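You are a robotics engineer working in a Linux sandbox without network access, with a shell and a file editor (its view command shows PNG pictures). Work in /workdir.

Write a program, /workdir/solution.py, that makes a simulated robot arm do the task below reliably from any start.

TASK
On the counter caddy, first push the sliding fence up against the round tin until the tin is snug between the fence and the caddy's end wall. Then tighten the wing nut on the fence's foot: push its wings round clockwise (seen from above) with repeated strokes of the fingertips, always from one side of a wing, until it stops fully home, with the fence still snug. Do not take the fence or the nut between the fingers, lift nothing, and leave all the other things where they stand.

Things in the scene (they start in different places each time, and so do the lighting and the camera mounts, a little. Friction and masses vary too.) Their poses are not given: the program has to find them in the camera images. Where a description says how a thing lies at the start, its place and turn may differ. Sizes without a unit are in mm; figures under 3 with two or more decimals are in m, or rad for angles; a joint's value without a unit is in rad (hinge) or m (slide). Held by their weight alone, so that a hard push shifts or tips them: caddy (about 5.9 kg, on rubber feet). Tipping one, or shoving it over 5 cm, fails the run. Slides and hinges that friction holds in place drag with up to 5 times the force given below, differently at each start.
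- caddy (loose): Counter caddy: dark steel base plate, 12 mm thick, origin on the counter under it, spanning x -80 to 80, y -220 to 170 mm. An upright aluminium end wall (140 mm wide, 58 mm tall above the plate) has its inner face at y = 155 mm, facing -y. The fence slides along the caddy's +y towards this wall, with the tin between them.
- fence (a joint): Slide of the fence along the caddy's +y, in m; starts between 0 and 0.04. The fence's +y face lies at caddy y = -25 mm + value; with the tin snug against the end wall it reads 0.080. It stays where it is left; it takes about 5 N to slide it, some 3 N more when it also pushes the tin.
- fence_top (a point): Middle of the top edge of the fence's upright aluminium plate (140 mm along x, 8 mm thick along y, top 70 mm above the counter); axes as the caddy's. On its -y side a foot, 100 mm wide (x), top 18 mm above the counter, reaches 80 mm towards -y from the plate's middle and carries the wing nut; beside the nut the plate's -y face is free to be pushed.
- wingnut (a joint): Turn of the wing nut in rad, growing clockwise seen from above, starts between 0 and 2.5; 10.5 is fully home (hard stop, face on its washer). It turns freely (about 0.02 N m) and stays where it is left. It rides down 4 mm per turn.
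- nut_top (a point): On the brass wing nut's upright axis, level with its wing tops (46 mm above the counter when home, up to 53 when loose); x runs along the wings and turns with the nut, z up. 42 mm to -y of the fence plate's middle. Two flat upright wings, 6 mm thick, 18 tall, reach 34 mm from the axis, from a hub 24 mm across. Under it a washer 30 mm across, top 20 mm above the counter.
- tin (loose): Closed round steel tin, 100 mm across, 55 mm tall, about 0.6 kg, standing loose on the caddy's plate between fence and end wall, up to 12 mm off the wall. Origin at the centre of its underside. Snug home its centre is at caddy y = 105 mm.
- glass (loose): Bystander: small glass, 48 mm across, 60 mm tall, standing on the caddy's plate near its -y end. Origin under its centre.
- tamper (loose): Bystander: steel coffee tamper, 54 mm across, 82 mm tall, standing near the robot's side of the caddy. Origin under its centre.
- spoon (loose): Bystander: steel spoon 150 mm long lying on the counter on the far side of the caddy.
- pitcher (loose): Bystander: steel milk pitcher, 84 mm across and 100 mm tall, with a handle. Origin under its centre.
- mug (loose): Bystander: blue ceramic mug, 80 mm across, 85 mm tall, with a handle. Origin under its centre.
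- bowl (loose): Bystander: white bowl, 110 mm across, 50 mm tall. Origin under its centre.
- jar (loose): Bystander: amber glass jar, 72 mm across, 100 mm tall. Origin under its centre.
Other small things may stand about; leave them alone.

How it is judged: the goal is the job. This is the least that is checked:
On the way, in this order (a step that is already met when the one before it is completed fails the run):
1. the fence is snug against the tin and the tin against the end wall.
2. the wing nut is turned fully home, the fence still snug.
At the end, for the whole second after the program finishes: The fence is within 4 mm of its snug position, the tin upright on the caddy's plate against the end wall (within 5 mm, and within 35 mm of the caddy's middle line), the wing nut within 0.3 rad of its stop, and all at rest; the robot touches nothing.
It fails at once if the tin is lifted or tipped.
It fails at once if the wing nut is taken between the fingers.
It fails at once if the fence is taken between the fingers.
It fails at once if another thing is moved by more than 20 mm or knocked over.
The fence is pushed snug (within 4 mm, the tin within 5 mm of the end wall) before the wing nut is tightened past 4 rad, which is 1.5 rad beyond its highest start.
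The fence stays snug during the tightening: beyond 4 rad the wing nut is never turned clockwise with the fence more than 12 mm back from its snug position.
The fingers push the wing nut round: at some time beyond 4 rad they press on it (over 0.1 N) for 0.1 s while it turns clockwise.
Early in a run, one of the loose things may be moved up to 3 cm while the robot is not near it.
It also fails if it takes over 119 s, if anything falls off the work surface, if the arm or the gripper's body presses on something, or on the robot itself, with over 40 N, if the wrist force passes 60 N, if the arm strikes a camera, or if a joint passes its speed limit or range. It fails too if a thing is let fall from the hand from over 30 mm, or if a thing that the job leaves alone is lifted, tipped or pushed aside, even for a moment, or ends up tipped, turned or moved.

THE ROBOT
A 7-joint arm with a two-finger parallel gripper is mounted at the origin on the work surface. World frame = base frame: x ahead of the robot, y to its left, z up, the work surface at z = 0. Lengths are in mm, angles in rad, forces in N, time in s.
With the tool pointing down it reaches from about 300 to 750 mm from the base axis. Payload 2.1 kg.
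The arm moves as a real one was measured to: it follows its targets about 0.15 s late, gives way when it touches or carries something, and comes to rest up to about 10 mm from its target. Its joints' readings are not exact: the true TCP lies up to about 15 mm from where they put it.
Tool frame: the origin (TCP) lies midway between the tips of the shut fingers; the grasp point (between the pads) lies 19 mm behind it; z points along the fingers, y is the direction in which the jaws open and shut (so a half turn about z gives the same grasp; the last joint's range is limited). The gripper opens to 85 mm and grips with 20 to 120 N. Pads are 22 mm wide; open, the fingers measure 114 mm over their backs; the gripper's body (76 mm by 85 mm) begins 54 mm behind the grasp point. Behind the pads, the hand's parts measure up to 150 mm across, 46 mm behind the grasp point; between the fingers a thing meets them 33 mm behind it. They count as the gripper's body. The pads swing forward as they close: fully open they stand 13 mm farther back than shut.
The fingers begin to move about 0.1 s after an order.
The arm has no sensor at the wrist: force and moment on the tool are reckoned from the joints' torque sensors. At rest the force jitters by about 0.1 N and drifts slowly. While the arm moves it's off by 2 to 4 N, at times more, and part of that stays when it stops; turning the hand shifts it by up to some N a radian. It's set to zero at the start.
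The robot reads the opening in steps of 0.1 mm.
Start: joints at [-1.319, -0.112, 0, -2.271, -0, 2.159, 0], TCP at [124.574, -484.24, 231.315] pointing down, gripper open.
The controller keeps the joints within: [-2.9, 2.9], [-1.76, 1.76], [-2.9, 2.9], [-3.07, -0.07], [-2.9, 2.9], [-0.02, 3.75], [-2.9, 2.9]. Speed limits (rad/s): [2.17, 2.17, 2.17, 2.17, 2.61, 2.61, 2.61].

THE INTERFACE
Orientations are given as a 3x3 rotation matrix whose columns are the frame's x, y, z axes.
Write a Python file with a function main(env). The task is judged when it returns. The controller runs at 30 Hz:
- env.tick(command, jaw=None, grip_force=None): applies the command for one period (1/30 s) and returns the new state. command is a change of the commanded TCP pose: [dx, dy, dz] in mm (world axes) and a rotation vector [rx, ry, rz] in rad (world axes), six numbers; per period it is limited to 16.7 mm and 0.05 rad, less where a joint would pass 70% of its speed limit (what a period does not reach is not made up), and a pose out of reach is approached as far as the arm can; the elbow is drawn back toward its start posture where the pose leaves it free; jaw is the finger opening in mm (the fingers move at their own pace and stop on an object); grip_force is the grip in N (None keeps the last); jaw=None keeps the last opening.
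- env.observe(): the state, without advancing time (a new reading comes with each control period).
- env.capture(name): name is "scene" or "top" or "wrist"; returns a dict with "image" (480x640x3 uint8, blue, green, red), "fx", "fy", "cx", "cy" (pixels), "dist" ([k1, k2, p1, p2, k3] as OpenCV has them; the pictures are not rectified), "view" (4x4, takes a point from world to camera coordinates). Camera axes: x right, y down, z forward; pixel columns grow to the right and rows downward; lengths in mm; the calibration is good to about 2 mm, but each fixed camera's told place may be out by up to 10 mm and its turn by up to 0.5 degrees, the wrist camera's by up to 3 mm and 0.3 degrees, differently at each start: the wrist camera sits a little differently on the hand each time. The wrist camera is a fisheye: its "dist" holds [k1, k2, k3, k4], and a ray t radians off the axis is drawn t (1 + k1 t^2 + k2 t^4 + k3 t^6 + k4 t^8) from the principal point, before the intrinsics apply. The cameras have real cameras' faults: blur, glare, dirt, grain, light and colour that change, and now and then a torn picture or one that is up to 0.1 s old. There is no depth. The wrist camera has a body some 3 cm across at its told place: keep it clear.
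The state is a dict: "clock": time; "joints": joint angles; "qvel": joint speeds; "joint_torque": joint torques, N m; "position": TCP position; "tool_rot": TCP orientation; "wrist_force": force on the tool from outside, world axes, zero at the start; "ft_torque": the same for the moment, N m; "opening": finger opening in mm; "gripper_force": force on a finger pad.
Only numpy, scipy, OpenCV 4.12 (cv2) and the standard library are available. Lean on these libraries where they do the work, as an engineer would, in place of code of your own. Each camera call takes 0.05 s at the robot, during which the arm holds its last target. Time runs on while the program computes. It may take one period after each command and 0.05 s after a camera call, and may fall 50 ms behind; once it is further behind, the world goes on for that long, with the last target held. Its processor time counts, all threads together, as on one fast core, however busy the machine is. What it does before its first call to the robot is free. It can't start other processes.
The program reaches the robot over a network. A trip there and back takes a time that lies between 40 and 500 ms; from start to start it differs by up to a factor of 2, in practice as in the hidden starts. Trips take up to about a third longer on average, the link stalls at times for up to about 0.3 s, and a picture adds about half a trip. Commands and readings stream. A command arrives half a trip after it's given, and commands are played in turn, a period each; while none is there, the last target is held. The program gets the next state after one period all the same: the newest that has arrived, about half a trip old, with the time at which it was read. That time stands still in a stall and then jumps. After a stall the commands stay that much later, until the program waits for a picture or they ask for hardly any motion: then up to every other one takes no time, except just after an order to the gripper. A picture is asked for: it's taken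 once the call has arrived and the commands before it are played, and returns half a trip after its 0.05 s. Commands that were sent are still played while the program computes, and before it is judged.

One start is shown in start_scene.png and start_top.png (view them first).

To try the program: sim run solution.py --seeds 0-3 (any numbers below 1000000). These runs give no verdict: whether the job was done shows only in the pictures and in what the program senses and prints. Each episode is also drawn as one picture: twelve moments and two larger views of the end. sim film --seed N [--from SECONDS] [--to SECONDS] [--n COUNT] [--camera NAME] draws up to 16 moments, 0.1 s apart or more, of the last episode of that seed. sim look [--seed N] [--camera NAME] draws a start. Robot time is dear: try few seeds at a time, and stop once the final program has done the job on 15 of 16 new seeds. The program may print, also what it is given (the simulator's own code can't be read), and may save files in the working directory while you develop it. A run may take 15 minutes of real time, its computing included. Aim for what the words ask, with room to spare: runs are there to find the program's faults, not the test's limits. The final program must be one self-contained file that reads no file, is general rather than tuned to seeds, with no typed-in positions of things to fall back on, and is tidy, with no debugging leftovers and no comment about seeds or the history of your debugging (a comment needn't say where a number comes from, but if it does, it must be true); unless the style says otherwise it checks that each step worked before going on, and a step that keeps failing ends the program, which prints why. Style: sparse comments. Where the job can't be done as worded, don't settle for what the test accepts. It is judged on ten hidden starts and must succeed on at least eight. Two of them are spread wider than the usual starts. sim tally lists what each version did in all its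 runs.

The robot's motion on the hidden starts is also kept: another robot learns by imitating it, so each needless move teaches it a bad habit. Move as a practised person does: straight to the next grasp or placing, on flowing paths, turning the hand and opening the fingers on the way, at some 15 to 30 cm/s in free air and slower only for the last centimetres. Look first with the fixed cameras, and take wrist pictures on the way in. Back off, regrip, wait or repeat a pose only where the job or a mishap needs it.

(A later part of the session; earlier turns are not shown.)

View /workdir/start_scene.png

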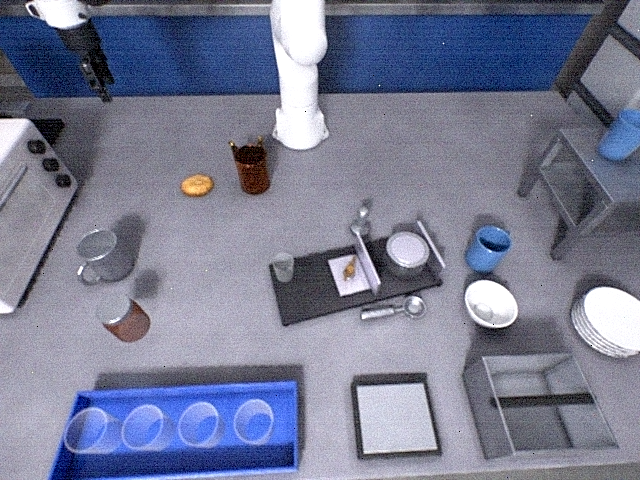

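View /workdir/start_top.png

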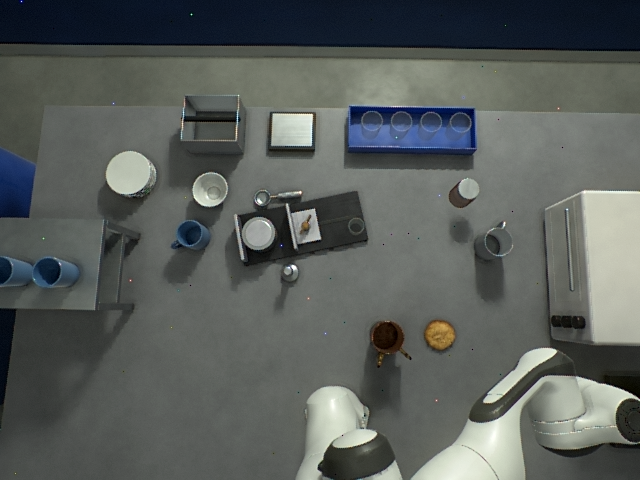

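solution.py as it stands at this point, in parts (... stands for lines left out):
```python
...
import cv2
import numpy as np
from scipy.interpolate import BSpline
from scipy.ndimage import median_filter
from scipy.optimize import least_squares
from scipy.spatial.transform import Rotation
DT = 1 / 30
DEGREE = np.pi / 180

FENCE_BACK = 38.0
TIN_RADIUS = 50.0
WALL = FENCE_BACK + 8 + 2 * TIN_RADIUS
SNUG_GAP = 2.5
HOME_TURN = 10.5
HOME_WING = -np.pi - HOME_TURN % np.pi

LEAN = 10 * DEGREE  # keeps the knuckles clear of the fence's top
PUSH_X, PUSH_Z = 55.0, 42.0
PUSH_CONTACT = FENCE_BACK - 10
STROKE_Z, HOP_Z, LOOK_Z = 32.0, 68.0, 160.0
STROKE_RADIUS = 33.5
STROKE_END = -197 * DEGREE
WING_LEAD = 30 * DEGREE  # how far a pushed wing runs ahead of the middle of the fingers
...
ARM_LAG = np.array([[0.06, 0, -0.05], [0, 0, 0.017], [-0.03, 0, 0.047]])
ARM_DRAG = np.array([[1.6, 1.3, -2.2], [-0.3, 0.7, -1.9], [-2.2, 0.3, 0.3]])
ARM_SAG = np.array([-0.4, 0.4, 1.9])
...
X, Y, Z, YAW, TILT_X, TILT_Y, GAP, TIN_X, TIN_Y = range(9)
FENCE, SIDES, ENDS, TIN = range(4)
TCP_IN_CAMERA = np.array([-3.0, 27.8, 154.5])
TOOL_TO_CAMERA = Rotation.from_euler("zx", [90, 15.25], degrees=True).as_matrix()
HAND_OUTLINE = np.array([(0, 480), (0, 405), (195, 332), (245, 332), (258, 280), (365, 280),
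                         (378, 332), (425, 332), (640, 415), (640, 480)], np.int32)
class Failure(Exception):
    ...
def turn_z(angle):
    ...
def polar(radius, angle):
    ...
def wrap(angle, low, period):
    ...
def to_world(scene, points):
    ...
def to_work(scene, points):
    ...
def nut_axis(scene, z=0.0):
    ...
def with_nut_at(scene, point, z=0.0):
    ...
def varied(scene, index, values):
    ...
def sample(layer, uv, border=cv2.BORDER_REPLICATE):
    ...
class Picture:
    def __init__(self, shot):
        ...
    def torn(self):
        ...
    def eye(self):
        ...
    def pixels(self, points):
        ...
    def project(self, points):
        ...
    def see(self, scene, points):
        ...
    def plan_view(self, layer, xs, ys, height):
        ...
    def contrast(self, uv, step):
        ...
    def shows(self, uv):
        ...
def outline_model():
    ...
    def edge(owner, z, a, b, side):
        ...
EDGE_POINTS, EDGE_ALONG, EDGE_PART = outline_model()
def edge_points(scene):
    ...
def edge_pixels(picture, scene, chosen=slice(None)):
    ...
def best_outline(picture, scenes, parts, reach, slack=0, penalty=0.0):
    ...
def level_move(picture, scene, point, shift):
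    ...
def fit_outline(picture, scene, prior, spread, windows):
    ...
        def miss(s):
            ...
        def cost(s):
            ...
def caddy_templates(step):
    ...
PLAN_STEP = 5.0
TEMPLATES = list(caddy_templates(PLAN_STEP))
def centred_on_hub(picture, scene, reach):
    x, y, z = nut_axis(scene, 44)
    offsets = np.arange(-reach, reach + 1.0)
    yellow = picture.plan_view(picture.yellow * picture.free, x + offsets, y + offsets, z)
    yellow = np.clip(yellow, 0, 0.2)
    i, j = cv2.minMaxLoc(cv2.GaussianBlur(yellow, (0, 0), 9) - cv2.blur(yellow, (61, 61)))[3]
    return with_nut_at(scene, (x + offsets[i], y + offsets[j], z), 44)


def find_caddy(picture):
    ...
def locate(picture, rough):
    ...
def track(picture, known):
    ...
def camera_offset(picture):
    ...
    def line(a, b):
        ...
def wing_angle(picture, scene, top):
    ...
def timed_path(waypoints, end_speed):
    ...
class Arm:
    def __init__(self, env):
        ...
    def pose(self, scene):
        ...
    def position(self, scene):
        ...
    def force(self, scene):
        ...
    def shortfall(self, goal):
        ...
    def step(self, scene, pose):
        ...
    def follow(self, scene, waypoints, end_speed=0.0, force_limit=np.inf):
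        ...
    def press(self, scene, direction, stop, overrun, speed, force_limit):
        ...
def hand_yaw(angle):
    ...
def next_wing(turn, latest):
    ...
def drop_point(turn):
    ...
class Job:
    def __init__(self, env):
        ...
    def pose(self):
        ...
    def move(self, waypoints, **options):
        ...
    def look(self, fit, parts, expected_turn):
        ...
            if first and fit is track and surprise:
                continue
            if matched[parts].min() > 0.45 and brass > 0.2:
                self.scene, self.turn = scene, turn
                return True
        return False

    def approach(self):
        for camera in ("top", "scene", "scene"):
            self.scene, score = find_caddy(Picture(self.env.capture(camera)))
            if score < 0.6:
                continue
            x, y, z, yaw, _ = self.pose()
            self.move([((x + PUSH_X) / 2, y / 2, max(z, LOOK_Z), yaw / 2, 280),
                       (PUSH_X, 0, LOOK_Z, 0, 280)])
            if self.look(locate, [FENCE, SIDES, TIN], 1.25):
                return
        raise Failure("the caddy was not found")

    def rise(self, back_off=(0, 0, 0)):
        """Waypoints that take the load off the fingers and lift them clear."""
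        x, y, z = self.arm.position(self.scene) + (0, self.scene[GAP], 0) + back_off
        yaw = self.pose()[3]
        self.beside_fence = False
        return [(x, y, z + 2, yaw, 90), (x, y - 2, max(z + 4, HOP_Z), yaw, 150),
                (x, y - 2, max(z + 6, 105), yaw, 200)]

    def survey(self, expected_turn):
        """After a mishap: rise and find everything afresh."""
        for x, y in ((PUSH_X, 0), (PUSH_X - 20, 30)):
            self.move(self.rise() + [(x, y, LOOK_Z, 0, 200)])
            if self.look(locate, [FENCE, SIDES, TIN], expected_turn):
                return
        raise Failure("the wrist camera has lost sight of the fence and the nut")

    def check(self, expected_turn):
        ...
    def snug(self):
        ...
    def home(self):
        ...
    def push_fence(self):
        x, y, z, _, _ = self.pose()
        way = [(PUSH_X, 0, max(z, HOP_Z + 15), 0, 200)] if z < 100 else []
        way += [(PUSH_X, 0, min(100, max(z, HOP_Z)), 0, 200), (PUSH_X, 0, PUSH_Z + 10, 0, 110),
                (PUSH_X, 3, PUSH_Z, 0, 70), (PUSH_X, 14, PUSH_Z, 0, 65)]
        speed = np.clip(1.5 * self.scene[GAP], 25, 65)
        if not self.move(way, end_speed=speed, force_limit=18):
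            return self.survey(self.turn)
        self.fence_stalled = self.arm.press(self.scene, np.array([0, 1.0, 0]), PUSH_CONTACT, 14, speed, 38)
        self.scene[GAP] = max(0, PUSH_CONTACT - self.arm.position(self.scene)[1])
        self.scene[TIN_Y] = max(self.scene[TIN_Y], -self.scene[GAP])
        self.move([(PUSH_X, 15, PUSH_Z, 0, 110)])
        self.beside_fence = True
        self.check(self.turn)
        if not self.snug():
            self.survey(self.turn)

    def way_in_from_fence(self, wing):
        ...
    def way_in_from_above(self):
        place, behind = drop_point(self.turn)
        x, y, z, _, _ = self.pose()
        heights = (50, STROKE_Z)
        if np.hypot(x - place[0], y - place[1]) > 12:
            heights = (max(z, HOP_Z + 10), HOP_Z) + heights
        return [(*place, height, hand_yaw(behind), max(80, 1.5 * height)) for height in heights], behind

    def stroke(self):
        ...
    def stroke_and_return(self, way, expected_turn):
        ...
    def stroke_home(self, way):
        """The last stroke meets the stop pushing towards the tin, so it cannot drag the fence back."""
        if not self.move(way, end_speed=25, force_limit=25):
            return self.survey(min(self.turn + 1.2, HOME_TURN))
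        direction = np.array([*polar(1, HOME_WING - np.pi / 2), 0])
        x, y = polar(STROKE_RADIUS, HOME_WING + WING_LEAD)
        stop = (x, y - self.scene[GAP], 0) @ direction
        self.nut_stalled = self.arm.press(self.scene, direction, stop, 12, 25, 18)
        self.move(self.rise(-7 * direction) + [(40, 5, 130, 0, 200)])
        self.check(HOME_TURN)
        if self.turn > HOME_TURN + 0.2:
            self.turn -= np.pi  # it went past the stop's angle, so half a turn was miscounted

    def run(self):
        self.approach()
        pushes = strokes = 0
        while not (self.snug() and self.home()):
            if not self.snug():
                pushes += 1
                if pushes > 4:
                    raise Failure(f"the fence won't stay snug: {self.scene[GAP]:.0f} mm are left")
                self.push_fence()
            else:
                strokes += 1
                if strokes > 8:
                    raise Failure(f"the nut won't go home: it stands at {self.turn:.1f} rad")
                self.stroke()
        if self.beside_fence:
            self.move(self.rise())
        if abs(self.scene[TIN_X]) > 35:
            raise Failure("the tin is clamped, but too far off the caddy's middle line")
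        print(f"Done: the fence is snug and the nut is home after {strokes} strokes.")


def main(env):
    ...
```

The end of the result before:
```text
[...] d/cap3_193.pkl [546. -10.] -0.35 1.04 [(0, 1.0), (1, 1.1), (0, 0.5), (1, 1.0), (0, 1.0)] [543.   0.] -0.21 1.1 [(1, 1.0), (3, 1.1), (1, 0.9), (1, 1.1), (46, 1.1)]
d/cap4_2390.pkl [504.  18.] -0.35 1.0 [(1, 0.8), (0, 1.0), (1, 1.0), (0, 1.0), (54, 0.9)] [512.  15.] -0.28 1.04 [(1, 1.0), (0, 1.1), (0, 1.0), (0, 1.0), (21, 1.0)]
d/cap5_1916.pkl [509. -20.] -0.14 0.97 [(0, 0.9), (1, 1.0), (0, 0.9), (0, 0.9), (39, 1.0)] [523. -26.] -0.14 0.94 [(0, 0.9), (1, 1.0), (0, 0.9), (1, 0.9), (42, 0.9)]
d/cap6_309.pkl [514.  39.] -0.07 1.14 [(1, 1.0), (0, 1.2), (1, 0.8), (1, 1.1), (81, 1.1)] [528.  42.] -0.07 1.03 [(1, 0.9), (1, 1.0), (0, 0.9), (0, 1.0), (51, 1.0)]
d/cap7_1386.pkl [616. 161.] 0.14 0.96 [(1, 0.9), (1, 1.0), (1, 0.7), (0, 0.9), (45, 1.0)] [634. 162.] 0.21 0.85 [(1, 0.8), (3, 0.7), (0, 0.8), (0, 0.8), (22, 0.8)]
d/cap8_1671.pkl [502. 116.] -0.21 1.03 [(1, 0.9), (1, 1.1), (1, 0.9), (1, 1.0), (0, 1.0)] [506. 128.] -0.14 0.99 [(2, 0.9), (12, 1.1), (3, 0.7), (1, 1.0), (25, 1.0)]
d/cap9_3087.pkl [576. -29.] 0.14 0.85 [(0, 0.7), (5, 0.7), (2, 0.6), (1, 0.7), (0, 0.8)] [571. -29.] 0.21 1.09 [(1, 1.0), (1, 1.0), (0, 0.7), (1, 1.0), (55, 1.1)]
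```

```bash
cd /workdir; python3 - <<'E'
s=open('solution.py').read()
def rep(a,b):
    global s
    assert s.count(a)==1,a
    s=s.replace(a,b)
rep('''    yellow = picture.plan_view(picture.yellow * picture.free, x + offsets, y + offsets, z)
    yellow = np.clip(yellow, 0, 0.2)
    i, j = cv2.minMaxLoc(cv2.GaussianBlur(yellow, (0, 0), 9) - cv2.blur(yellow, (61, 61)))[3]
''','''    yellow = picture.plan_view(np.maximum(picture.yellow, 0) * picture.free, x + offsets, y + offsets, z)
    narrow = cv2.morphologyEx(yellow, cv2.MORPH_TOPHAT, np.ones((35, 35)))
    i, j = cv2.minMaxLoc(cv2.GaussianBlur(np.minimum(narrow, 0.2), (0, 0), 9))[3]
''')
a=s.index("    def approach");b=s.index("    def rise")
s=s[:a]+'''    def approach(self):
        for camera in ("top", "scene", "top"):
            self.scene, score = find_caddy(Picture(self.env.capture(camera)))
            if score > 0.6:
                break
        else:
            raise Failure("the fixed cameras don't show the caddy")
        x, y, z, yaw, _ = self.pose()
        self.move([((x + PUSH_X) / 2, y / 2, max(z, LOOK_Z), yaw / 2, 280), (PUSH_X, 0, LOOK_Z, 0, 280)])
        if not self.look(locate, [FENCE, SIDES, TIN], MIDDLING_START_TURN):
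            self.survey(MIDDLING_START_TURN)

'''+s[b:]
rep("HOME_TURN = 10.5\n","MIDDLING_START_TURN, HOME_TURN = 1.25, 10.5\n")
rep('''        for x, y in ((PUSH_X, 0), (PUSH_X - 20, 30)):
            self.move(self.rise() + [(x, y, LOOK_Z, 0, 200)])''','''        for x, y, yaw in ((PUSH_X - 15, 25, 0), (PUSH_X + 10, -30, 0.3), (PUSH_X - 25, 50, -0.3)):
            self.move(self.rise() + [(x, y, LOOK_Z, yaw, 200)])''')
open('solution.py','w').write(s)
E
OMP_NUM_THREADS=1 python3 stress.py | grep -v "3087.pkl 4"; cat > inj.py <<'E'
_n=dict(press=0,stroke=0,check=0)
_p=Arm.press
def _p2(self,scene,d,stop,over,*a):
    _n['press']+=1
    if _n['press']==1: print('INJECT short push'); _p(self,scene,d,stop-12,-2,*a); return True
    if _n['press']==4: print('INJECT no press'); return False
    return _p(self,scene,d,stop,over,*a)
Arm.press=_p2
_s=Job.stroke
def _s2(self):
    global STROKE_Z
    _n['stroke']+=1; print('stroke',_n['stroke'],'turn %.2f'%self.turn)
    STROKE_Z=62. if _n['stroke']==2 else 32.
    _s(self)
Job.stroke=_s2
_c=Job.check
def _c2(self,t):
    _n['check']+=1
    if _n['check']==3: print('INJECT lost'); return self.survey(t)
    _c(self,t)
Job.check=_c2
E
cat solution.py rec.py inj.py > dev.py; sim run dev.py --seeds 10-10
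```

```text
d/r_1671.pkl 0 kind 2 REJ BAD [-23.52  -3.44   3.03] dw -60 dgap -2.0 [0.14 0.09 0.18 0.25] b 0.00 do 0.5
d/r_1671.pkl 0 kind 2 REJ BAD [-27.12  -5.56   3.07] dw -44 dgap 9.4 [0.32 0.1  0.39 1.  ] b 0.02 do 0.2
d/r_1671.pkl 0 kind 3 REJ BAD [29.21 38.03  4.35] dw -43 dgap -46.0 [0.15 0.29 0.28 0.75] b 0.02 do 0.0
d/r_1671.pkl 4 kind 3 REJ  [-0.02  0.22 -0.31] dw -2 dgap -0.0 [0.83 0.94 0.9  1.  ] b 0.06 do 0.5
d/r_1938.pkl 0 kind 2 REJ BAD [-19.36  14.18  -2.  ] dw -14 dgap -20.5 [0.14 0.25 0.33 1.  ] b 0.41 do 0.5
d/r_1938.pkl 0 kind 2 REJ BAD [-18.53  14.02  -7.4 ] dw -18 dgap -17.7 [0.14 0.25 0.11 1.  ] b 0.39 do 0.5
d/r_1938.pkl 4 kind 3 REJ  [-0.13 -0.08  0.33] dw -1 dgap -0.0 [0.79 0.71 0.9  1.  ] b 0.20 do 0.2
d/r_1246.pkl 0 kind 2 REJ  [ 2.25 -1.94 -0.73] dw -2 dgap -0.3 [0.56 0.71 0.33 0.45] b 0.01 do 0.0
d/r_1246.pkl 0 kind 2 REJ BAD [ 9.84 27.2  -0.73] dw -25 dgap -29.4 [0.25 0.8  0.56 0.75] b 0.01 do 0.0
d/r_1246.pkl 0 kind 3 REJ BAD [ -3.38 -10.53  -0.02] dw 4 dgap 10.5 [0.48 0.74 0.94 1.  ] b 0.14 do 0.0
d/r_1246.pkl 4 kind 2 REJ  [ 0.06 -0.22  0.01] dw -1 dgap -0.6 [0.7  0.9  0.4  0.35] b 0.21 do 0.0
d/r_1246.pkl 4 kind 3 REJ  [-0.09 -0.07  0.08] dw -2 dgap -0.1 [0.78 0.84 0.9  0.75] b 0.03 do 0.5
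d/r_2390.pkl 3 kind 5 ok  [-0.08  0.03 -0.05] dw 3 dgap -0.0 [0.67 0.85 0.   0.  ] b 0.47 do 1.4
d/r_1386.pkl 0 kind 2 REJ BAD [-30.42 -20.95 -22.81] dw 51 dgap 9.4 [0.16 0.17 0.08 0.5 ] b 0.11 do 0.0
d/r_1386.pkl 0 kind 2 REJ BAD [-14.75 -16.28   9.36] dw 51 dgap -29.8 [0.14 0.21 0.2  0.65] b 0.19 do 0.0
d/r_1386.pkl 3 kind 5 ok  [ 0.07 -0.07  0.13] dw 2 dgap 0.1 [1.   0.85 0.   0.  ] b 0.38 do 4.2
d/r_1386.pkl 4 kind 3 REJ  [-0.29  0.06 -0.01] dw -2 dgap -0.0 [0.83 0.77 0.9  1.  ] b 0.15 do 0.0
d/r_193.pkl 1 kind 3 ok  [ 0.15 -0.09 -0.32] dw 0 dgap -0.0 [0.75 0.7  0.5  0.75] b 0.85 do 4.0
d/r_193.pkl 4 kind 3 REJ  [ 0.09  0.03 -0.34] dw -2 dgap -0.0 [0.79 0.74 0.9  0.95] b 0.07 do 0.0
d/r_309.pkl 3 kind 5 ok  [ 0.04 -0.15  0.31] dw 4 dgap 0.2 [0.91 0.75 0.   0.  ] b 0.47 do 2.8
d/r_3087.pkl 0 kind 2 REJ  [ 0.97  0.06 -2.65] dw 0 dgap -1.9 [0.82 0.74 0.33 0.45] b 0.79 do 0.0
d/r_3087.pkl 3 kind 3 REJ  [ 0.19 -0.57 -0.24] dw -1 dgap 0.6 [0.42 0.9  0.   0.  ] b 0.49 do 0.0
d/r_3087.pkl 3 kind 5 ok  [ 0.07  0.09 -0.25] dw 2 dgap -0.1 [0.58 0.8  0.   0.  ] b 0.40 do 4.0
d/r_3805.pkl 3 kind 5 ok  [-0.03 -0.04  0.05] dw 3 dgap 0.0 [0.83 0.85 0.   0.  ] b 0.37 do 7.2
360 rejected 69 accepted bad 4
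seed 10: ran (45.58 s, 0.42 s of it while the program computed)
  peaks (forces smoothed over 0.04 s; joint_speed as a share of its limit): {'wrist_N': 24.72, 'joint_speed': 0.57}
  printed:
      2.9 loc [523.5 -52.3   1.5] [-0.235 -0.014 -0.01 ] [55.6 -0.7 -8.2] [0.8  0.81 0.94 1.  ] w -37.6 b 0.87 [-2.5  0.2] moved 18
    INJECT short push
    press False past stop -1.5 lead 27.3 force 11.2 [58.6 14.5 41.1]
      7.3 tra [523.8 -51.7   1.4] [-0.224 -0.009 -0.017] [ 5.   0.4 -4.1] [0.79 0.8  0.   0.95] w -37.0 b 0.89 [-2.5  0.2] moved 9
      7.3 tra [523.6 -51.7   1.5] [-0.227 -0.012 -0.014] [ 4.5  0.1 -3.5] [0.76 0.9  0.   0.94] w -37.7 b 0.87 [-2.5  0.2] moved 10
      9.6 loc [525.1 -49.    2.8] [-0.232 -0.019 -0.01 ] [ 5.9  0.  -6.6] [0.84 0.89 1.   1.  ] w -37.8 b 0.84 [-2.5  0.2] moved 2
    press True past stop 0.1 lead 31.9 force 17.3 [54.3 28.1 40.5]
     14.2 tra [524.3 -49.6   2.2] [-0.224 -0.013 -0.025] [-0.5  1.1  1.5] [0.74 0.67 0.8  1.  ] w -37.5 b 0.92 [-2.5  0.2] moved 1
    stroke 1 turn 0.65
    INJECT lost
     21.9 loc [525.3 -46.6   3.1] [-0.243 -0.032 -0.013] [-1.  -0.4  0.2] [0.84 0.72 0.9  1.  ] w -47.4 b 0.84 [-2.5  0.2] moved 4
    stroke 2 turn 3.97
     28.0 tra [525.2 -46.6   3. ] [-0.231 -0.033 -0.015] [ 0.7 -0.4  0.2] [0.85 0.5  0.   0.  ] w -47.8 b 0.61 [-2.5  0.2] moved 2
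    stroke 3 turn 7.12
    press False past stop 12.7 lead 11.3 force 3.8 [-16.4  21.   33.8]
     33.6 tra [524.3 -47.3   2.5] [-0.241 -0.026 -0.019] [ 0.5 -0.2  0.2] [0.76 0.74 0.9  1.  ] w 74.2 b 0.81 [-2.5  0.2] moved 1
     33.6 tra [524.4 -47.6   2.6] [-0.233 -0.026 -0.018] [-0.2  0.1  0.2] [0.88 0.93 0.9  1.  ] w 73.6 b 0.85 [-2.5  0.2] moved 1
    stroke 4 turn 8.14
    INJECT no press
     39.0 tra [524.2 -48.1   1.9] [-0.237 -0.019 -0.023] [0.3 0.  0.5] [0.84 0.84 0.9  1.  ] w -51.7 b 0.83 [-2.5  0.2] moved 1
    stroke 5 turn 10.33
    press True past stop 3.2 lead 18.6 force 9.1 [-25.   17.3  33.9]
     43.6 tra [523.9 -48.5   1.3] [-0.235 -0.016 -0.026] [0.2 0.2 0.8] [0.8  0.87 0.9  1.  ] w -61.7 b 0.84 [-2.5  0.2] moved 0
    Done: the fence is snug and the nut is home after 5 strokes.
    d/r_553.pkl
seed 10 drawn, picture: /workdir/pics/film_27_10.png
1 run
```

```bash
cd /workdir; python3 - <<'E'
s=open('solution.py').read()
def rep(a,b):
    global s
    assert s.count(a)==1,a
    s=s.replace(a,b)
rep('''        print(f"Done: the fence is snug and the nut is home after {strokes} strokes.")''',
'''        print(f"Done in {pushes} push(es) and {strokes} strokes: the fence is {self.scene[GAP]:.1f} mm "
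              f"from snug, the tin {self.scene[TIN_X]:.0f} mm off centre, the nut at {self.turn:.2f} rad.")''')
rep('''        x, y, z, _, _ = self.pose()
        way = [(PUSH_X''','''        z = self.pose()[2]
        way = [(PUSH_X''')
rep('''        self.fence_stalled = self.arm.press(self.scene, np.array([0, 1.0, 0]), PUSH_CONTACT, 14, speed, 38)''',
'''        self.fence_stalled = self.arm.press(self.scene, np.array([0, 1.0, 0]), PUSH_CONTACT,
                                            overrun=14, speed=speed, force_limit=38)''')
rep("self.arm.press(self.scene, direction, stop, 12, 25, 18)","self.arm.press(self.scene, direction, stop, overrun=12, speed=25, force_limit=18)")
rep("def rise(self","def way_up(self"); s=s.replace("self.rise(","self.way_up(")
rep("HOME_WING = -np.pi - HOME_TURN % np.pi","HOME_WING = -np.pi - HOME_TURN % np.pi  # at no turn the wings lie along the caddy's x")
open('solution.py','w').write(s)
E
sed -n '1,48p;335,700p' solution.py; python3 -m pyflakes solution.py 2>&1 | head -3; sim run solution.py --seeds 100-107 | grep -v drawn
```

```text
"""Push the caddy's fence snug, then stroke its wing nut home with the shut fingertips.

The work frame has the caddy's axes. Its origin lies on the counter, under the place where the
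nut's axis stands once the fence is snug. A hand pose in it is (x, y, z, yaw, lean).
"""
import cv2
import numpy as np
from scipy.interpolate import BSpline
from scipy.ndimage import median_filter
from scipy.optimize import least_squares
from scipy.spatial.transform import Rotation

DT = 1 / 30
DEGREE = np.pi / 180

FENCE_BACK = 38.0
TIN_RADIUS = 50.0
WALL = FENCE_BACK + 8 + 2 * TIN_RADIUS
SNUG_GAP = 2.5
MIDDLING_START_TURN, HOME_TURN = 1.25, 10.5
HOME_WING = -np.pi - HOME_TURN % np.pi  # at no turn the wings lie along the caddy's x

LEAN = 10 * DEGREE  # keeps the knuckles clear of the fence's top
PUSH_X, PUSH_Z = 55.0, 42.0
PUSH_CONTACT = FENCE_BACK - 10
STROKE_Z, HOP_Z, LOOK_Z = 32.0, 68.0, 160.0
STROKE_RADIUS = 33.5
STROKE_END = -197 * DEGREE
WING_LEAD = 30 * DEGREE  # how far a pushed wing runs ahead of the middle of the fingers

# How far the arm falls behind its target (outward, sideways, up), fitted to moves in free air:
# per mm/s of speed, per direction last moved, and always.
ARM_LAG = np.array([[0.06, 0, -0.05], [0, 0, 0.017], [-0.03, 0, 0.047]])
ARM_DRAG = np.array([[1.6, 1.3, -2.2], [-0.3, 0.7, -1.9], [-2.2, 0.3, 0.3]])
ARM_SAG = np.array([-0.4, 0.4, 1.9])

# A scene: the work frame's pose, the hand's tilt that the joints don't report, the way the fence
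# has still to go, and the tin's offset from its snug place.
X, Y, Z, YAW, TILT_X, TILT_Y, GAP, TIN_X, TIN_Y = range(9)
FENCE, SIDES, ENDS, TIN = range(4)

TCP_IN_CAMERA = np.array([-3.0, 27.8, 154.5])
TOOL_TO_CAMERA = Rotation.from_euler("zx", [90, 15.25], degrees=True).as_matrix()
HAND_OUTLINE = np.array([(0, 480), (0, 405), (195, 332), (245, 332), (258, 280), (365, 280),
                         (378, 332), (425, 332), (640, 415), (640, 480)], np.int32)


class Failure(Exception):
    steps = np.arange(-4.5, 4.6, 0.25)
    offsets = np.array([(x, y, 0) for x in steps for y in steps])
    uv = picture.pixels(points + offsets[:, None, None])
    contrast = picture.contrast(uv, 1.5 * np.array(bright)[:, None]).mean(2)
    return offsets[np.tanh(contrast / 0.3).sum(1).argmax()]


def wing_angle(picture, scene, top):
    """The wings' direction in the work frame, modulo pi, and how clearly they stand out as brass."""
    corners = np.array([(x, y, z) for x in (10, 33) for y in (-3, 3) for z in (top - 17, top - 1)])
    axis = np.array([0, -scene[GAP], 0])
    centre, size = picture.see(scene, axis + (0, 0, top - 9)), 130
    yellow, free = (cv2.getRectSubPix(layer, (2 * size + 1,) * 2, tuple(centre))
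                    for layer in (picture.yellow, picture.free))
    ring = picture.see(scene, axis + [(*polar(27, a), 20) for a in np.arange(0, 2 * np.pi, 0.1)])
    foot = np.median(sample(picture.yellow, ring))
    brass = np.clip((yellow - foot - 0.015) / 0.04, 0, 1) * free
    angles = np.arange(0, 180, 2) * DEGREE
    scores = np.zeros(len(angles))
    for i, angle in enumerate(angles):
        mask = np.zeros(brass.shape, np.uint8)
        for wing in (angle, angle + np.pi):
            uv = picture.see(scene, axis + corners @ turn_z(wing).T) - centre + size
            cv2.fillConvexPoly(mask, cv2.convexHull(np.int32(uv * 16)), 1, shift=4)
        scores[i] = cv2.mean(brass, mask)[0] / max(cv2.mean(free, mask)[0], 0.3)
    scores -= np.median(scores)
    weight = np.maximum(scores - 0.8 * scores.max(), 0)
    return np.angle(weight @ np.exp(2j * angles)) / 2, scores.max()


# ---------------------------------------------------------------------- motion

def timed_path(waypoints, end_speed):
    """One pose per period along the spline whose control points are (pose..., speed limit)."""
    acceleration, turn_rate, reach = 600.0, 1.35, 60.0
    degree = min(3, len(waypoints) - 1)
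    knots = np.r_[[0] * degree, np.linspace(0, 1, len(waypoints) - degree + 1), [1] * degree]
    path = BSpline(knots, waypoints, degree)(np.linspace(0, 1, 400))
    steps = np.diff(path[:, :5] * (1, 1, 1, reach, reach), axis=0)
    lengths = np.linalg.norm(steps, axis=1) + 1e-9
    heading = steps / lengths[:, None]
    bend = np.linalg.norm(np.diff(heading, axis=0), axis=1) / lengths[1:] + 1e-9
    turning = np.linalg.norm(heading[1:, 3:], axis=1) / reach + 1e-9
    limits = np.min([path[1:-1, 5], np.sqrt(acceleration / bend), turn_rate / turning], axis=0)
    speed = np.r_[0, limits, end_speed]
    for i, length in enumerate(lengths):
        speed[i + 1] = min(speed[i + 1], np.sqrt(speed[i] ** 2 + 2 * acceleration * length))
    for i, length in reversed(list(enumerate(lengths))):
        speed[i] = min(speed[i], np.sqrt(speed[i + 1] ** 2 + 2 * acceleration * length))
    times = np.r_[0, np.cumsum(2 * lengths / (speed[1:] + speed[:-1]))]
    ticks = np.linspace(0, times[-1], int(times[-1] / DT) + 2)[1:]
    return np.column_stack([np.interp(ticks, times, column) for column in path[:, :5].T])


class Arm:
    def __init__(self, env):
        self.env = env
        self.state = env.observe()
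        self.sent_position = np.array(self.state["position"], float)
        self.sent_rotation = np.array(self.state["tool_rot"], float)
        self.goal = self.sent_position.copy()
        self.yaw = np.arctan2(self.sent_rotation[1, 0], self.sent_rotation[0, 0])
        self.lean = 0.0
        self.velocity = np.zeros(3)
        self.last_moved = np.zeros(3)

    def pose(self, scene):
        return np.r_[to_work(scene, self.goal), self.yaw - scene[YAW], self.lean]

    def position(self, scene):
        return to_work(scene, np.asarray(self.state["position"]))

    def force(self, scene):
        return np.asarray(self.state["wrist_force"]) @ turn_z(scene[YAW])

    def shortfall(self, goal):
        radial = turn_z(np.arctan2(goal[1], goal[0]))
        move = (goal - self.goal) @ radial
        self.velocity += 0.4 * (move / DT - self.velocity)
        self.last_moved = np.clip(self.last_moved + move / 8, -1, 1)
        return radial @ (ARM_LAG @ self.velocity + ARM_DRAG @ self.last_moved + ARM_SAG)

    def step(self, scene, pose):
        goal = to_world(scene, pose[:3])
        move = goal + self.shortfall(goal) - self.sent_position
        self.goal, self.yaw, self.lean = goal, pose[3] + scene[YAW], pose[4]
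        wanted = Rotation.from_euler("ZXZ", [scene[YAW], pose[4], pose[3]]).as_matrix() * (1, -1, -1)
        turn = Rotation.from_matrix(wanted @ self.sent_rotation.T).as_rotvec()
        turn *= min(1, 0.048 / (np.linalg.norm(turn) + 1e-9))
        self.state = self.env.tick([*move, *turn], jaw=0, grip_force=40)
        self.sent_position += move
        self.sent_rotation = Rotation.from_rotvec(turn).as_matrix() @ self.sent_rotation

    def follow(self, scene, waypoints, end_speed=0.0, force_limit=np.inf):
        """Flow past waypoints (x, y, z, yaw, speed); False if something got in the way."""
        start = np.r_[self.pose(scene), waypoints[0][4]]
        rest = self.force(scene)
        for pose in timed_path(np.vstack([start, np.insert(waypoints, 4, LEAN, axis=1)]), end_speed):
            self.step(scene, pose)
            if np.linalg.norm(self.force(scene) - rest) > force_limit:
                return False
        return True

    def press(self, scene, direction, stop, overrun, speed, force_limit):
        """Push on towards a stop expected at `stop` along `direction`; True once the hand stalls."""
        pose, rest = self.pose(scene), self.force(scene)
        readings, pushed, clock = [], 0.0, self.state["clock"]
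        while True:
            reached = self.position(scene) @ direction
            force = (rest - self.force(scene)) @ direction
            readings.append((pushed, reached))
            # Short of the stop, friction may hold for a while before it gives.
            patience = 8 + 1.5 * max(0, stop - reached)
            earlier = [place for then, place in readings if pushed - then > patience]
            if force > force_limit or (force > 4 and earlier and reached - earlier[-1] < 2.5):
                return True
            if reached > stop + overrun or pose[:3] @ direction > reached + 85:
                return False
            speed = np.clip(1.5 * (stop - reached - 10), 22, speed)
            pose[:3] += speed * DT * direction
            self.step(scene, pose)
            pushed += speed * min(self.state["clock"] - clock, 2 * DT)
            clock = self.state["clock"]


# ------------------------------------------------------------------------ task

def hand_yaw(angle):
    """The hand turns with the stroke, so that only the leading finger's back meets the wing."""
    return np.interp(angle, np.array([-205, 10]) * DEGREE, np.array([-10, 100]) * DEGREE)


def next_wing(turn, latest):
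    """The wing to push, at an angle no greater than `latest`, and whether it will reach home."""
    wing = HOME_WING + max(0, HOME_TURN - turn)
    return (wing, True) if wing < latest else (wrap(wing, latest - np.pi, np.pi), False)


def drop_point(turn):
    """Where the fingers come down behind the next wing: (x, y), and the angle of that place."""
    angle = min(next_wing(turn, -15 * DEGREE)[0] + 50 * DEGREE, 25 * DEGREE)
    return polar(37, angle), angle


class Job:
    def __init__(self, env):
        self.env = env
        self.arm = Arm(env)
        self.scene = None
        self.turn = None
        self.fence_stalled = False
        self.nut_stalled = False
        self.beside_fence = False
        self.mount_offsets = []

    def pose(self):
        """The hand's target, relative to the nut's axis."""
        return self.arm.pose(self.scene) + (0, self.scene[GAP], 0, 0, 0)

    def move(self, waypoints, **options):
        """Follow waypoints given relative to the nut's axis."""
        waypoints = np.array(waypoints, float) - (0, self.scene[GAP], 0, 0, 0)
        return self.arm.follow(self.scene, waypoints, **options)

    def look(self, fit, parts, expected_turn):
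        """Update the scene and the nut's turn from a wrist picture; False if they aren't seen."""
        for first in (True, False, False):
            picture = Picture(self.env.capture("wrist"))
            if first and picture.torn():
                continue
            self.mount_offsets.append(camera_offset(picture))
            picture.view[:3, 3] += np.median(self.mount_offsets, axis=0)
            scene, matched = fit(picture, self.scene)
            wing, brass = wing_angle(picture, scene, 46 + 0.64 * (HOME_TURN - expected_turn))
            turn = wrap(-wing, expected_turn - np.pi / 2, np.pi)
            self.arm.state = self.env.observe()
            surprise = not -7 < scene[GAP] < SNUG_GAP or abs(turn - expected_turn) > 0.3
            if first and fit is track and surprise:
                continue
            if matched[parts].min() > 0.45 and brass > 0.2:
                self.scene, self.turn = scene, turn
                return True
        return False

    def approach(self):
        for camera in ("top", "scene", "top"):
            self.scene, score = find_caddy(Picture(self.env.capture(camera)))
            if score > 0.6:
                break
        else:
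            raise Failure("the fixed cameras don't show the caddy")
        x, y, z, yaw, _ = self.pose()
        self.move([((x + PUSH_X) / 2, y / 2, max(z, LOOK_Z), yaw / 2, 280), (PUSH_X, 0, LOOK_Z, 0, 280)])
        if not self.look(locate, [FENCE, SIDES, TIN], MIDDLING_START_TURN):
            self.survey(MIDDLING_START_TURN)

    def way_up(self, back_off=(0, 0, 0)):
        """Waypoints that take the load off the fingers and lift them clear."""
        x, y, z = self.arm.position(self.scene) + (0, self.scene[GAP], 0) + back_off
        yaw = self.pose()[3]
        self.beside_fence = False
        return [(x, y, z + 2, yaw, 90), (x, y - 2, max(z + 4, HOP_Z), yaw, 150),
                (x, y - 2, max(z + 6, 105), yaw, 200)]

    def survey(self, expected_turn):
        """After a mishap: rise and find everything afresh."""
        for x, y, yaw in ((PUSH_X - 15, 25, 0), (PUSH_X + 10, -30, 0.3), (PUSH_X - 25, 50, -0.3)):
            self.move(self.way_up() + [(x, y, LOOK_Z, yaw, 200)])
            if self.look(locate, [FENCE, SIDES, TIN], expected_turn):
                return
        raise Failure("the wrist camera has lost sight of the fence and the nut")

    def check(self, expected_turn):
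        if not self.look(track, [FENCE], expected_turn):
            self.survey(expected_turn)

    def snug(self):
        return self.fence_stalled and self.scene[GAP] < SNUG_GAP

    def home(self):
        return self.nut_stalled and abs(self.turn - HOME_TURN) < 0.15

    def push_fence(self):
        z = self.pose()[2]
        way = [(PUSH_X, 0, max(z, HOP_Z + 15), 0, 200)] if z < 100 else []
        way += [(PUSH_X, 0, min(100, max(z, HOP_Z)), 0, 200), (PUSH_X, 0, PUSH_Z + 10, 0, 110),
                (PUSH_X, 3, PUSH_Z, 0, 70), (PUSH_X, 14, PUSH_Z, 0, 65)]
        speed = np.clip(1.5 * self.scene[GAP], 25, 65)
        if not self.move(way, end_speed=speed, force_limit=18):
            return self.survey(self.turn)
        self.fence_stalled = self.arm.press(self.scene, np.array([0, 1.0, 0]), PUSH_CONTACT,
                                            overrun=14, speed=speed, force_limit=38)
        self.scene[GAP] = max(0, PUSH_CONTACT - self.arm.position(self.scene)[1])
        self.scene[TIN_Y] = max(self.scene[TIN_Y], -self.scene[GAP])
        self.move([(PUSH_X, 15, PUSH_Z, 0, 110)])
        self.beside_fence = True
        self.check(self.turn)
        if not self.snug():
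            self.survey(self.turn)

    def way_in_from_fence(self, wing):
        """Round the wing tips and in behind the wing, turning the hand on the way."""
        behind = min(wing + 50 * DEGREE, 33 * DEGREE)
        yaw, start = hand_yaw(behind), 15 * DEGREE
        if behind > 5 * DEGREE:
            x, y = polar(37, behind)
            way = [(PUSH_X + 1, 15, STROKE_Z + 4, 0.6 * yaw, 120), (51, max(y, 12), STROKE_Z, yaw, 90)]
            return way + [(x, y, STROKE_Z, yaw, 70)], behind
        return [(*polar(radius, start + share * (behind - start)), STROKE_Z, min(1, 1.5 * share) * yaw, 120)
                for share, radius in ((0.3, 57), (0.65, 48), (1, 36))], behind

    def way_in_from_above(self):
        place, behind = drop_point(self.turn)
        x, y, z, _, _ = self.pose()
        heights = (50, STROKE_Z)
        if np.hypot(x - place[0], y - place[1]) > 12:
            heights = (max(z, HOP_Z + 10), HOP_Z) + heights
        return [(*place, height, hand_yaw(behind), max(80, 1.5 * height)) for height in heights], behind

    def stroke(self):
        """Push one wing clockwise round the side away from the fence."""
        wing, last = next_wing(self.turn, (8 if self.beside_fence else -15) * DEGREE)
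        if self.beside_fence and wing < -175 * DEGREE:
            self.move(self.way_up())
        way, behind = self.way_in_from_fence(wing) if self.beside_fence else self.way_in_from_above()
        self.beside_fence = self.nut_stalled = False
        end = HOME_WING + WING_LEAD + 8 * DEGREE if last else STROKE_END
        for angle in np.linspace(behind, end, int((behind - end) / (18 * DEGREE)) + 2)[1:]:
            way.append((*polar(STROKE_RADIUS, angle), STROKE_Z, hand_yaw(angle), 85))
        if last:
            self.stroke_home(way)
        else:
            self.stroke_and_return(way, self.turn + wing - end + WING_LEAD)

    def stroke_and_return(self, way, expected_turn):
        x, y, _, low, _ = way[-1]
        place, behind = drop_point(expected_turn)
        high = hand_yaw(behind)
        way += [(x, y + 1, STROKE_Z + 2, low, 70), (x, y - 2, HOP_Z - 12, low, 130),
                (x + 8, y - 5, HOP_Z + 2, 0.85 * low + 0.15 * high, 160),
                (10, 2, HOP_Z + 3, 0.3 * low + 0.7 * high, 160), (*place, HOP_Z, high, 160)]
        if self.move(way, force_limit=25):
            self.check(expected_turn)
        else:
            self.survey(self.turn + 1.2)

    def stroke_home(self, way):
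        """The last stroke meets the stop pushing towards the tin, so it cannot drag the fence back."""
        if not self.move(way, end_speed=25, force_limit=25):
            return self.survey(min(self.turn + 1.2, HOME_TURN))
        direction = np.array([*polar(1, HOME_WING - np.pi / 2), 0])
        x, y = polar(STROKE_RADIUS, HOME_WING + WING_LEAD)
        stop = (x, y - self.scene[GAP], 0) @ direction
        self.nut_stalled = self.arm.press(self.scene, direction, stop, overrun=12, speed=25, force_limit=18)
        self.move(self.way_up(-7 * direction) + [(40, 5, 130, 0, 200)])
        self.check(HOME_TURN)
        if self.turn > HOME_TURN + 0.2:
            self.turn -= np.pi  # it went past the stop's angle, so half a turn was miscounted

    def run(self):
        self.approach()
        pushes = strokes = 0
        while not (self.snug() and self.home()):
            if not self.snug():
                pushes += 1
                if pushes > 4:
                    raise Failure(f"the fence won't stay snug: {self.scene[GAP]:.0f} mm are left")
                self.push_fence()
            else:
                strokes += 1
                if strokes > 8:
                    raise Failure(f"the nut won't go home: it stands at {self.turn:.1f} rad")
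                self.stroke()
        if self.beside_fence:
            self.move(self.way_up())
        if abs(self.scene[TIN_X]) > 35:
            raise Failure("the tin is clamped, but too far off the caddy's middle line")
        print(f"Done in {pushes} push(es) and {strokes} strokes: the fence is {self.scene[GAP]:.1f} mm "
              f"from snug, the tin {self.scene[TIN_X]:.0f} mm off centre, the nut at {self.turn:.2f} rad.")


def main(env):
    try:
        Job(env).run()
    except Failure as reason:
        print("Stopped:", reason)
seed 100: ran (26.45 s)
  peaks (forces smoothed over 0.04 s; joint_speed as a share of its limit): {'wrist_N': 24.39, 'joint_speed': 0.51}
  printed:
    Done in 1 push(es) and 3 strokes: the fence is -1.6 mm from snug, the tin 7 mm off centre, the nut at 10.49 rad.
seed 101: ran (24.67 s)
  peaks (forces smoothed over 0.04 s; joint_speed as a share of its limit): {'wrist_N': 20.06, 'joint_speed': 0.5}
  printed:
    Done in 1 push(es) and 3 strokes: the fence is 0.2 mm from snug, the tin -5 mm off centre, the nut at 10.50 rad.
seed 102: ran (26.57 s, 0.07 s of it while the program computed)
  peaks (forces smoothed over 0.04 s; joint_speed as a share of its limit): {'wrist_N': 27.62, 'joint_speed': 0.49}
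  printed:
    Done in 1 push(es) and 3 strokes: the fence is -0.2 mm from snug, the tin 5 mm off centre, the nut at 10.50 rad.
seed 103: ran (24.23 s)
  peaks (forces smoothed over 0.04 s; joint_speed as a share of its limit): {'wrist_N': 20.83, 'joint_speed': 0.52}
  printed:
    Done in 1 push(es) and 3 strokes: the fence is -0.0 mm from snug, the tin -4 mm off centre, the nut at 10.49 rad.
seed 104: ran (24.43 s, 0.11 s of it while the program computed)
  peaks (forces smoothed over 0.04 s; joint_speed as a share of its limit): {'wrist_N': 19.13, 'joint_speed': 0.51}
  printed:
    Done in 1 push(es) and 3 strokes: the fence is -0.2 mm from snug, the tin -3 mm off centre, the nut at 10.50 rad.
seed 105: ran (26.12 s, 0.08 s of it while the program computed)
  peaks (forces smoothed over 0.04 s; joint_speed as a share of its limit): {'wrist_N': 23.55, 'joint_speed': 0.52}
  printed:
    Done in 1 push(es) and 3 strokes: the fence is -0.8 mm from snug, the tin 9 mm off centre, the nut at 10.50 rad.
seed 106: ran (25.06 s)
  peaks (forces smoothed over 0.04 s; joint_speed as a share of its limit): {'wrist_N': 21.62, 'joint_speed': 0.5}
  printed:
    Done in 1 push(es) and 3 strokes: the fence is -0.6 mm from snug, the tin 1 mm off centre, the nut at 10.50 rad.
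seed 107: ran (25.19 s, 0.08 s of it while the program computed)
  peaks (forces smoothed over 0.04 s; joint_speed as a share of its limit): {'wrist_N': 21.4, 'joint_speed': 0.5}
  printed:
    Done in 1 push(es) and 3 strokes: the fence is -0.6 mm from snug, the tin -0 mm off centre, the nut at 10.50 rad.
8 run
```

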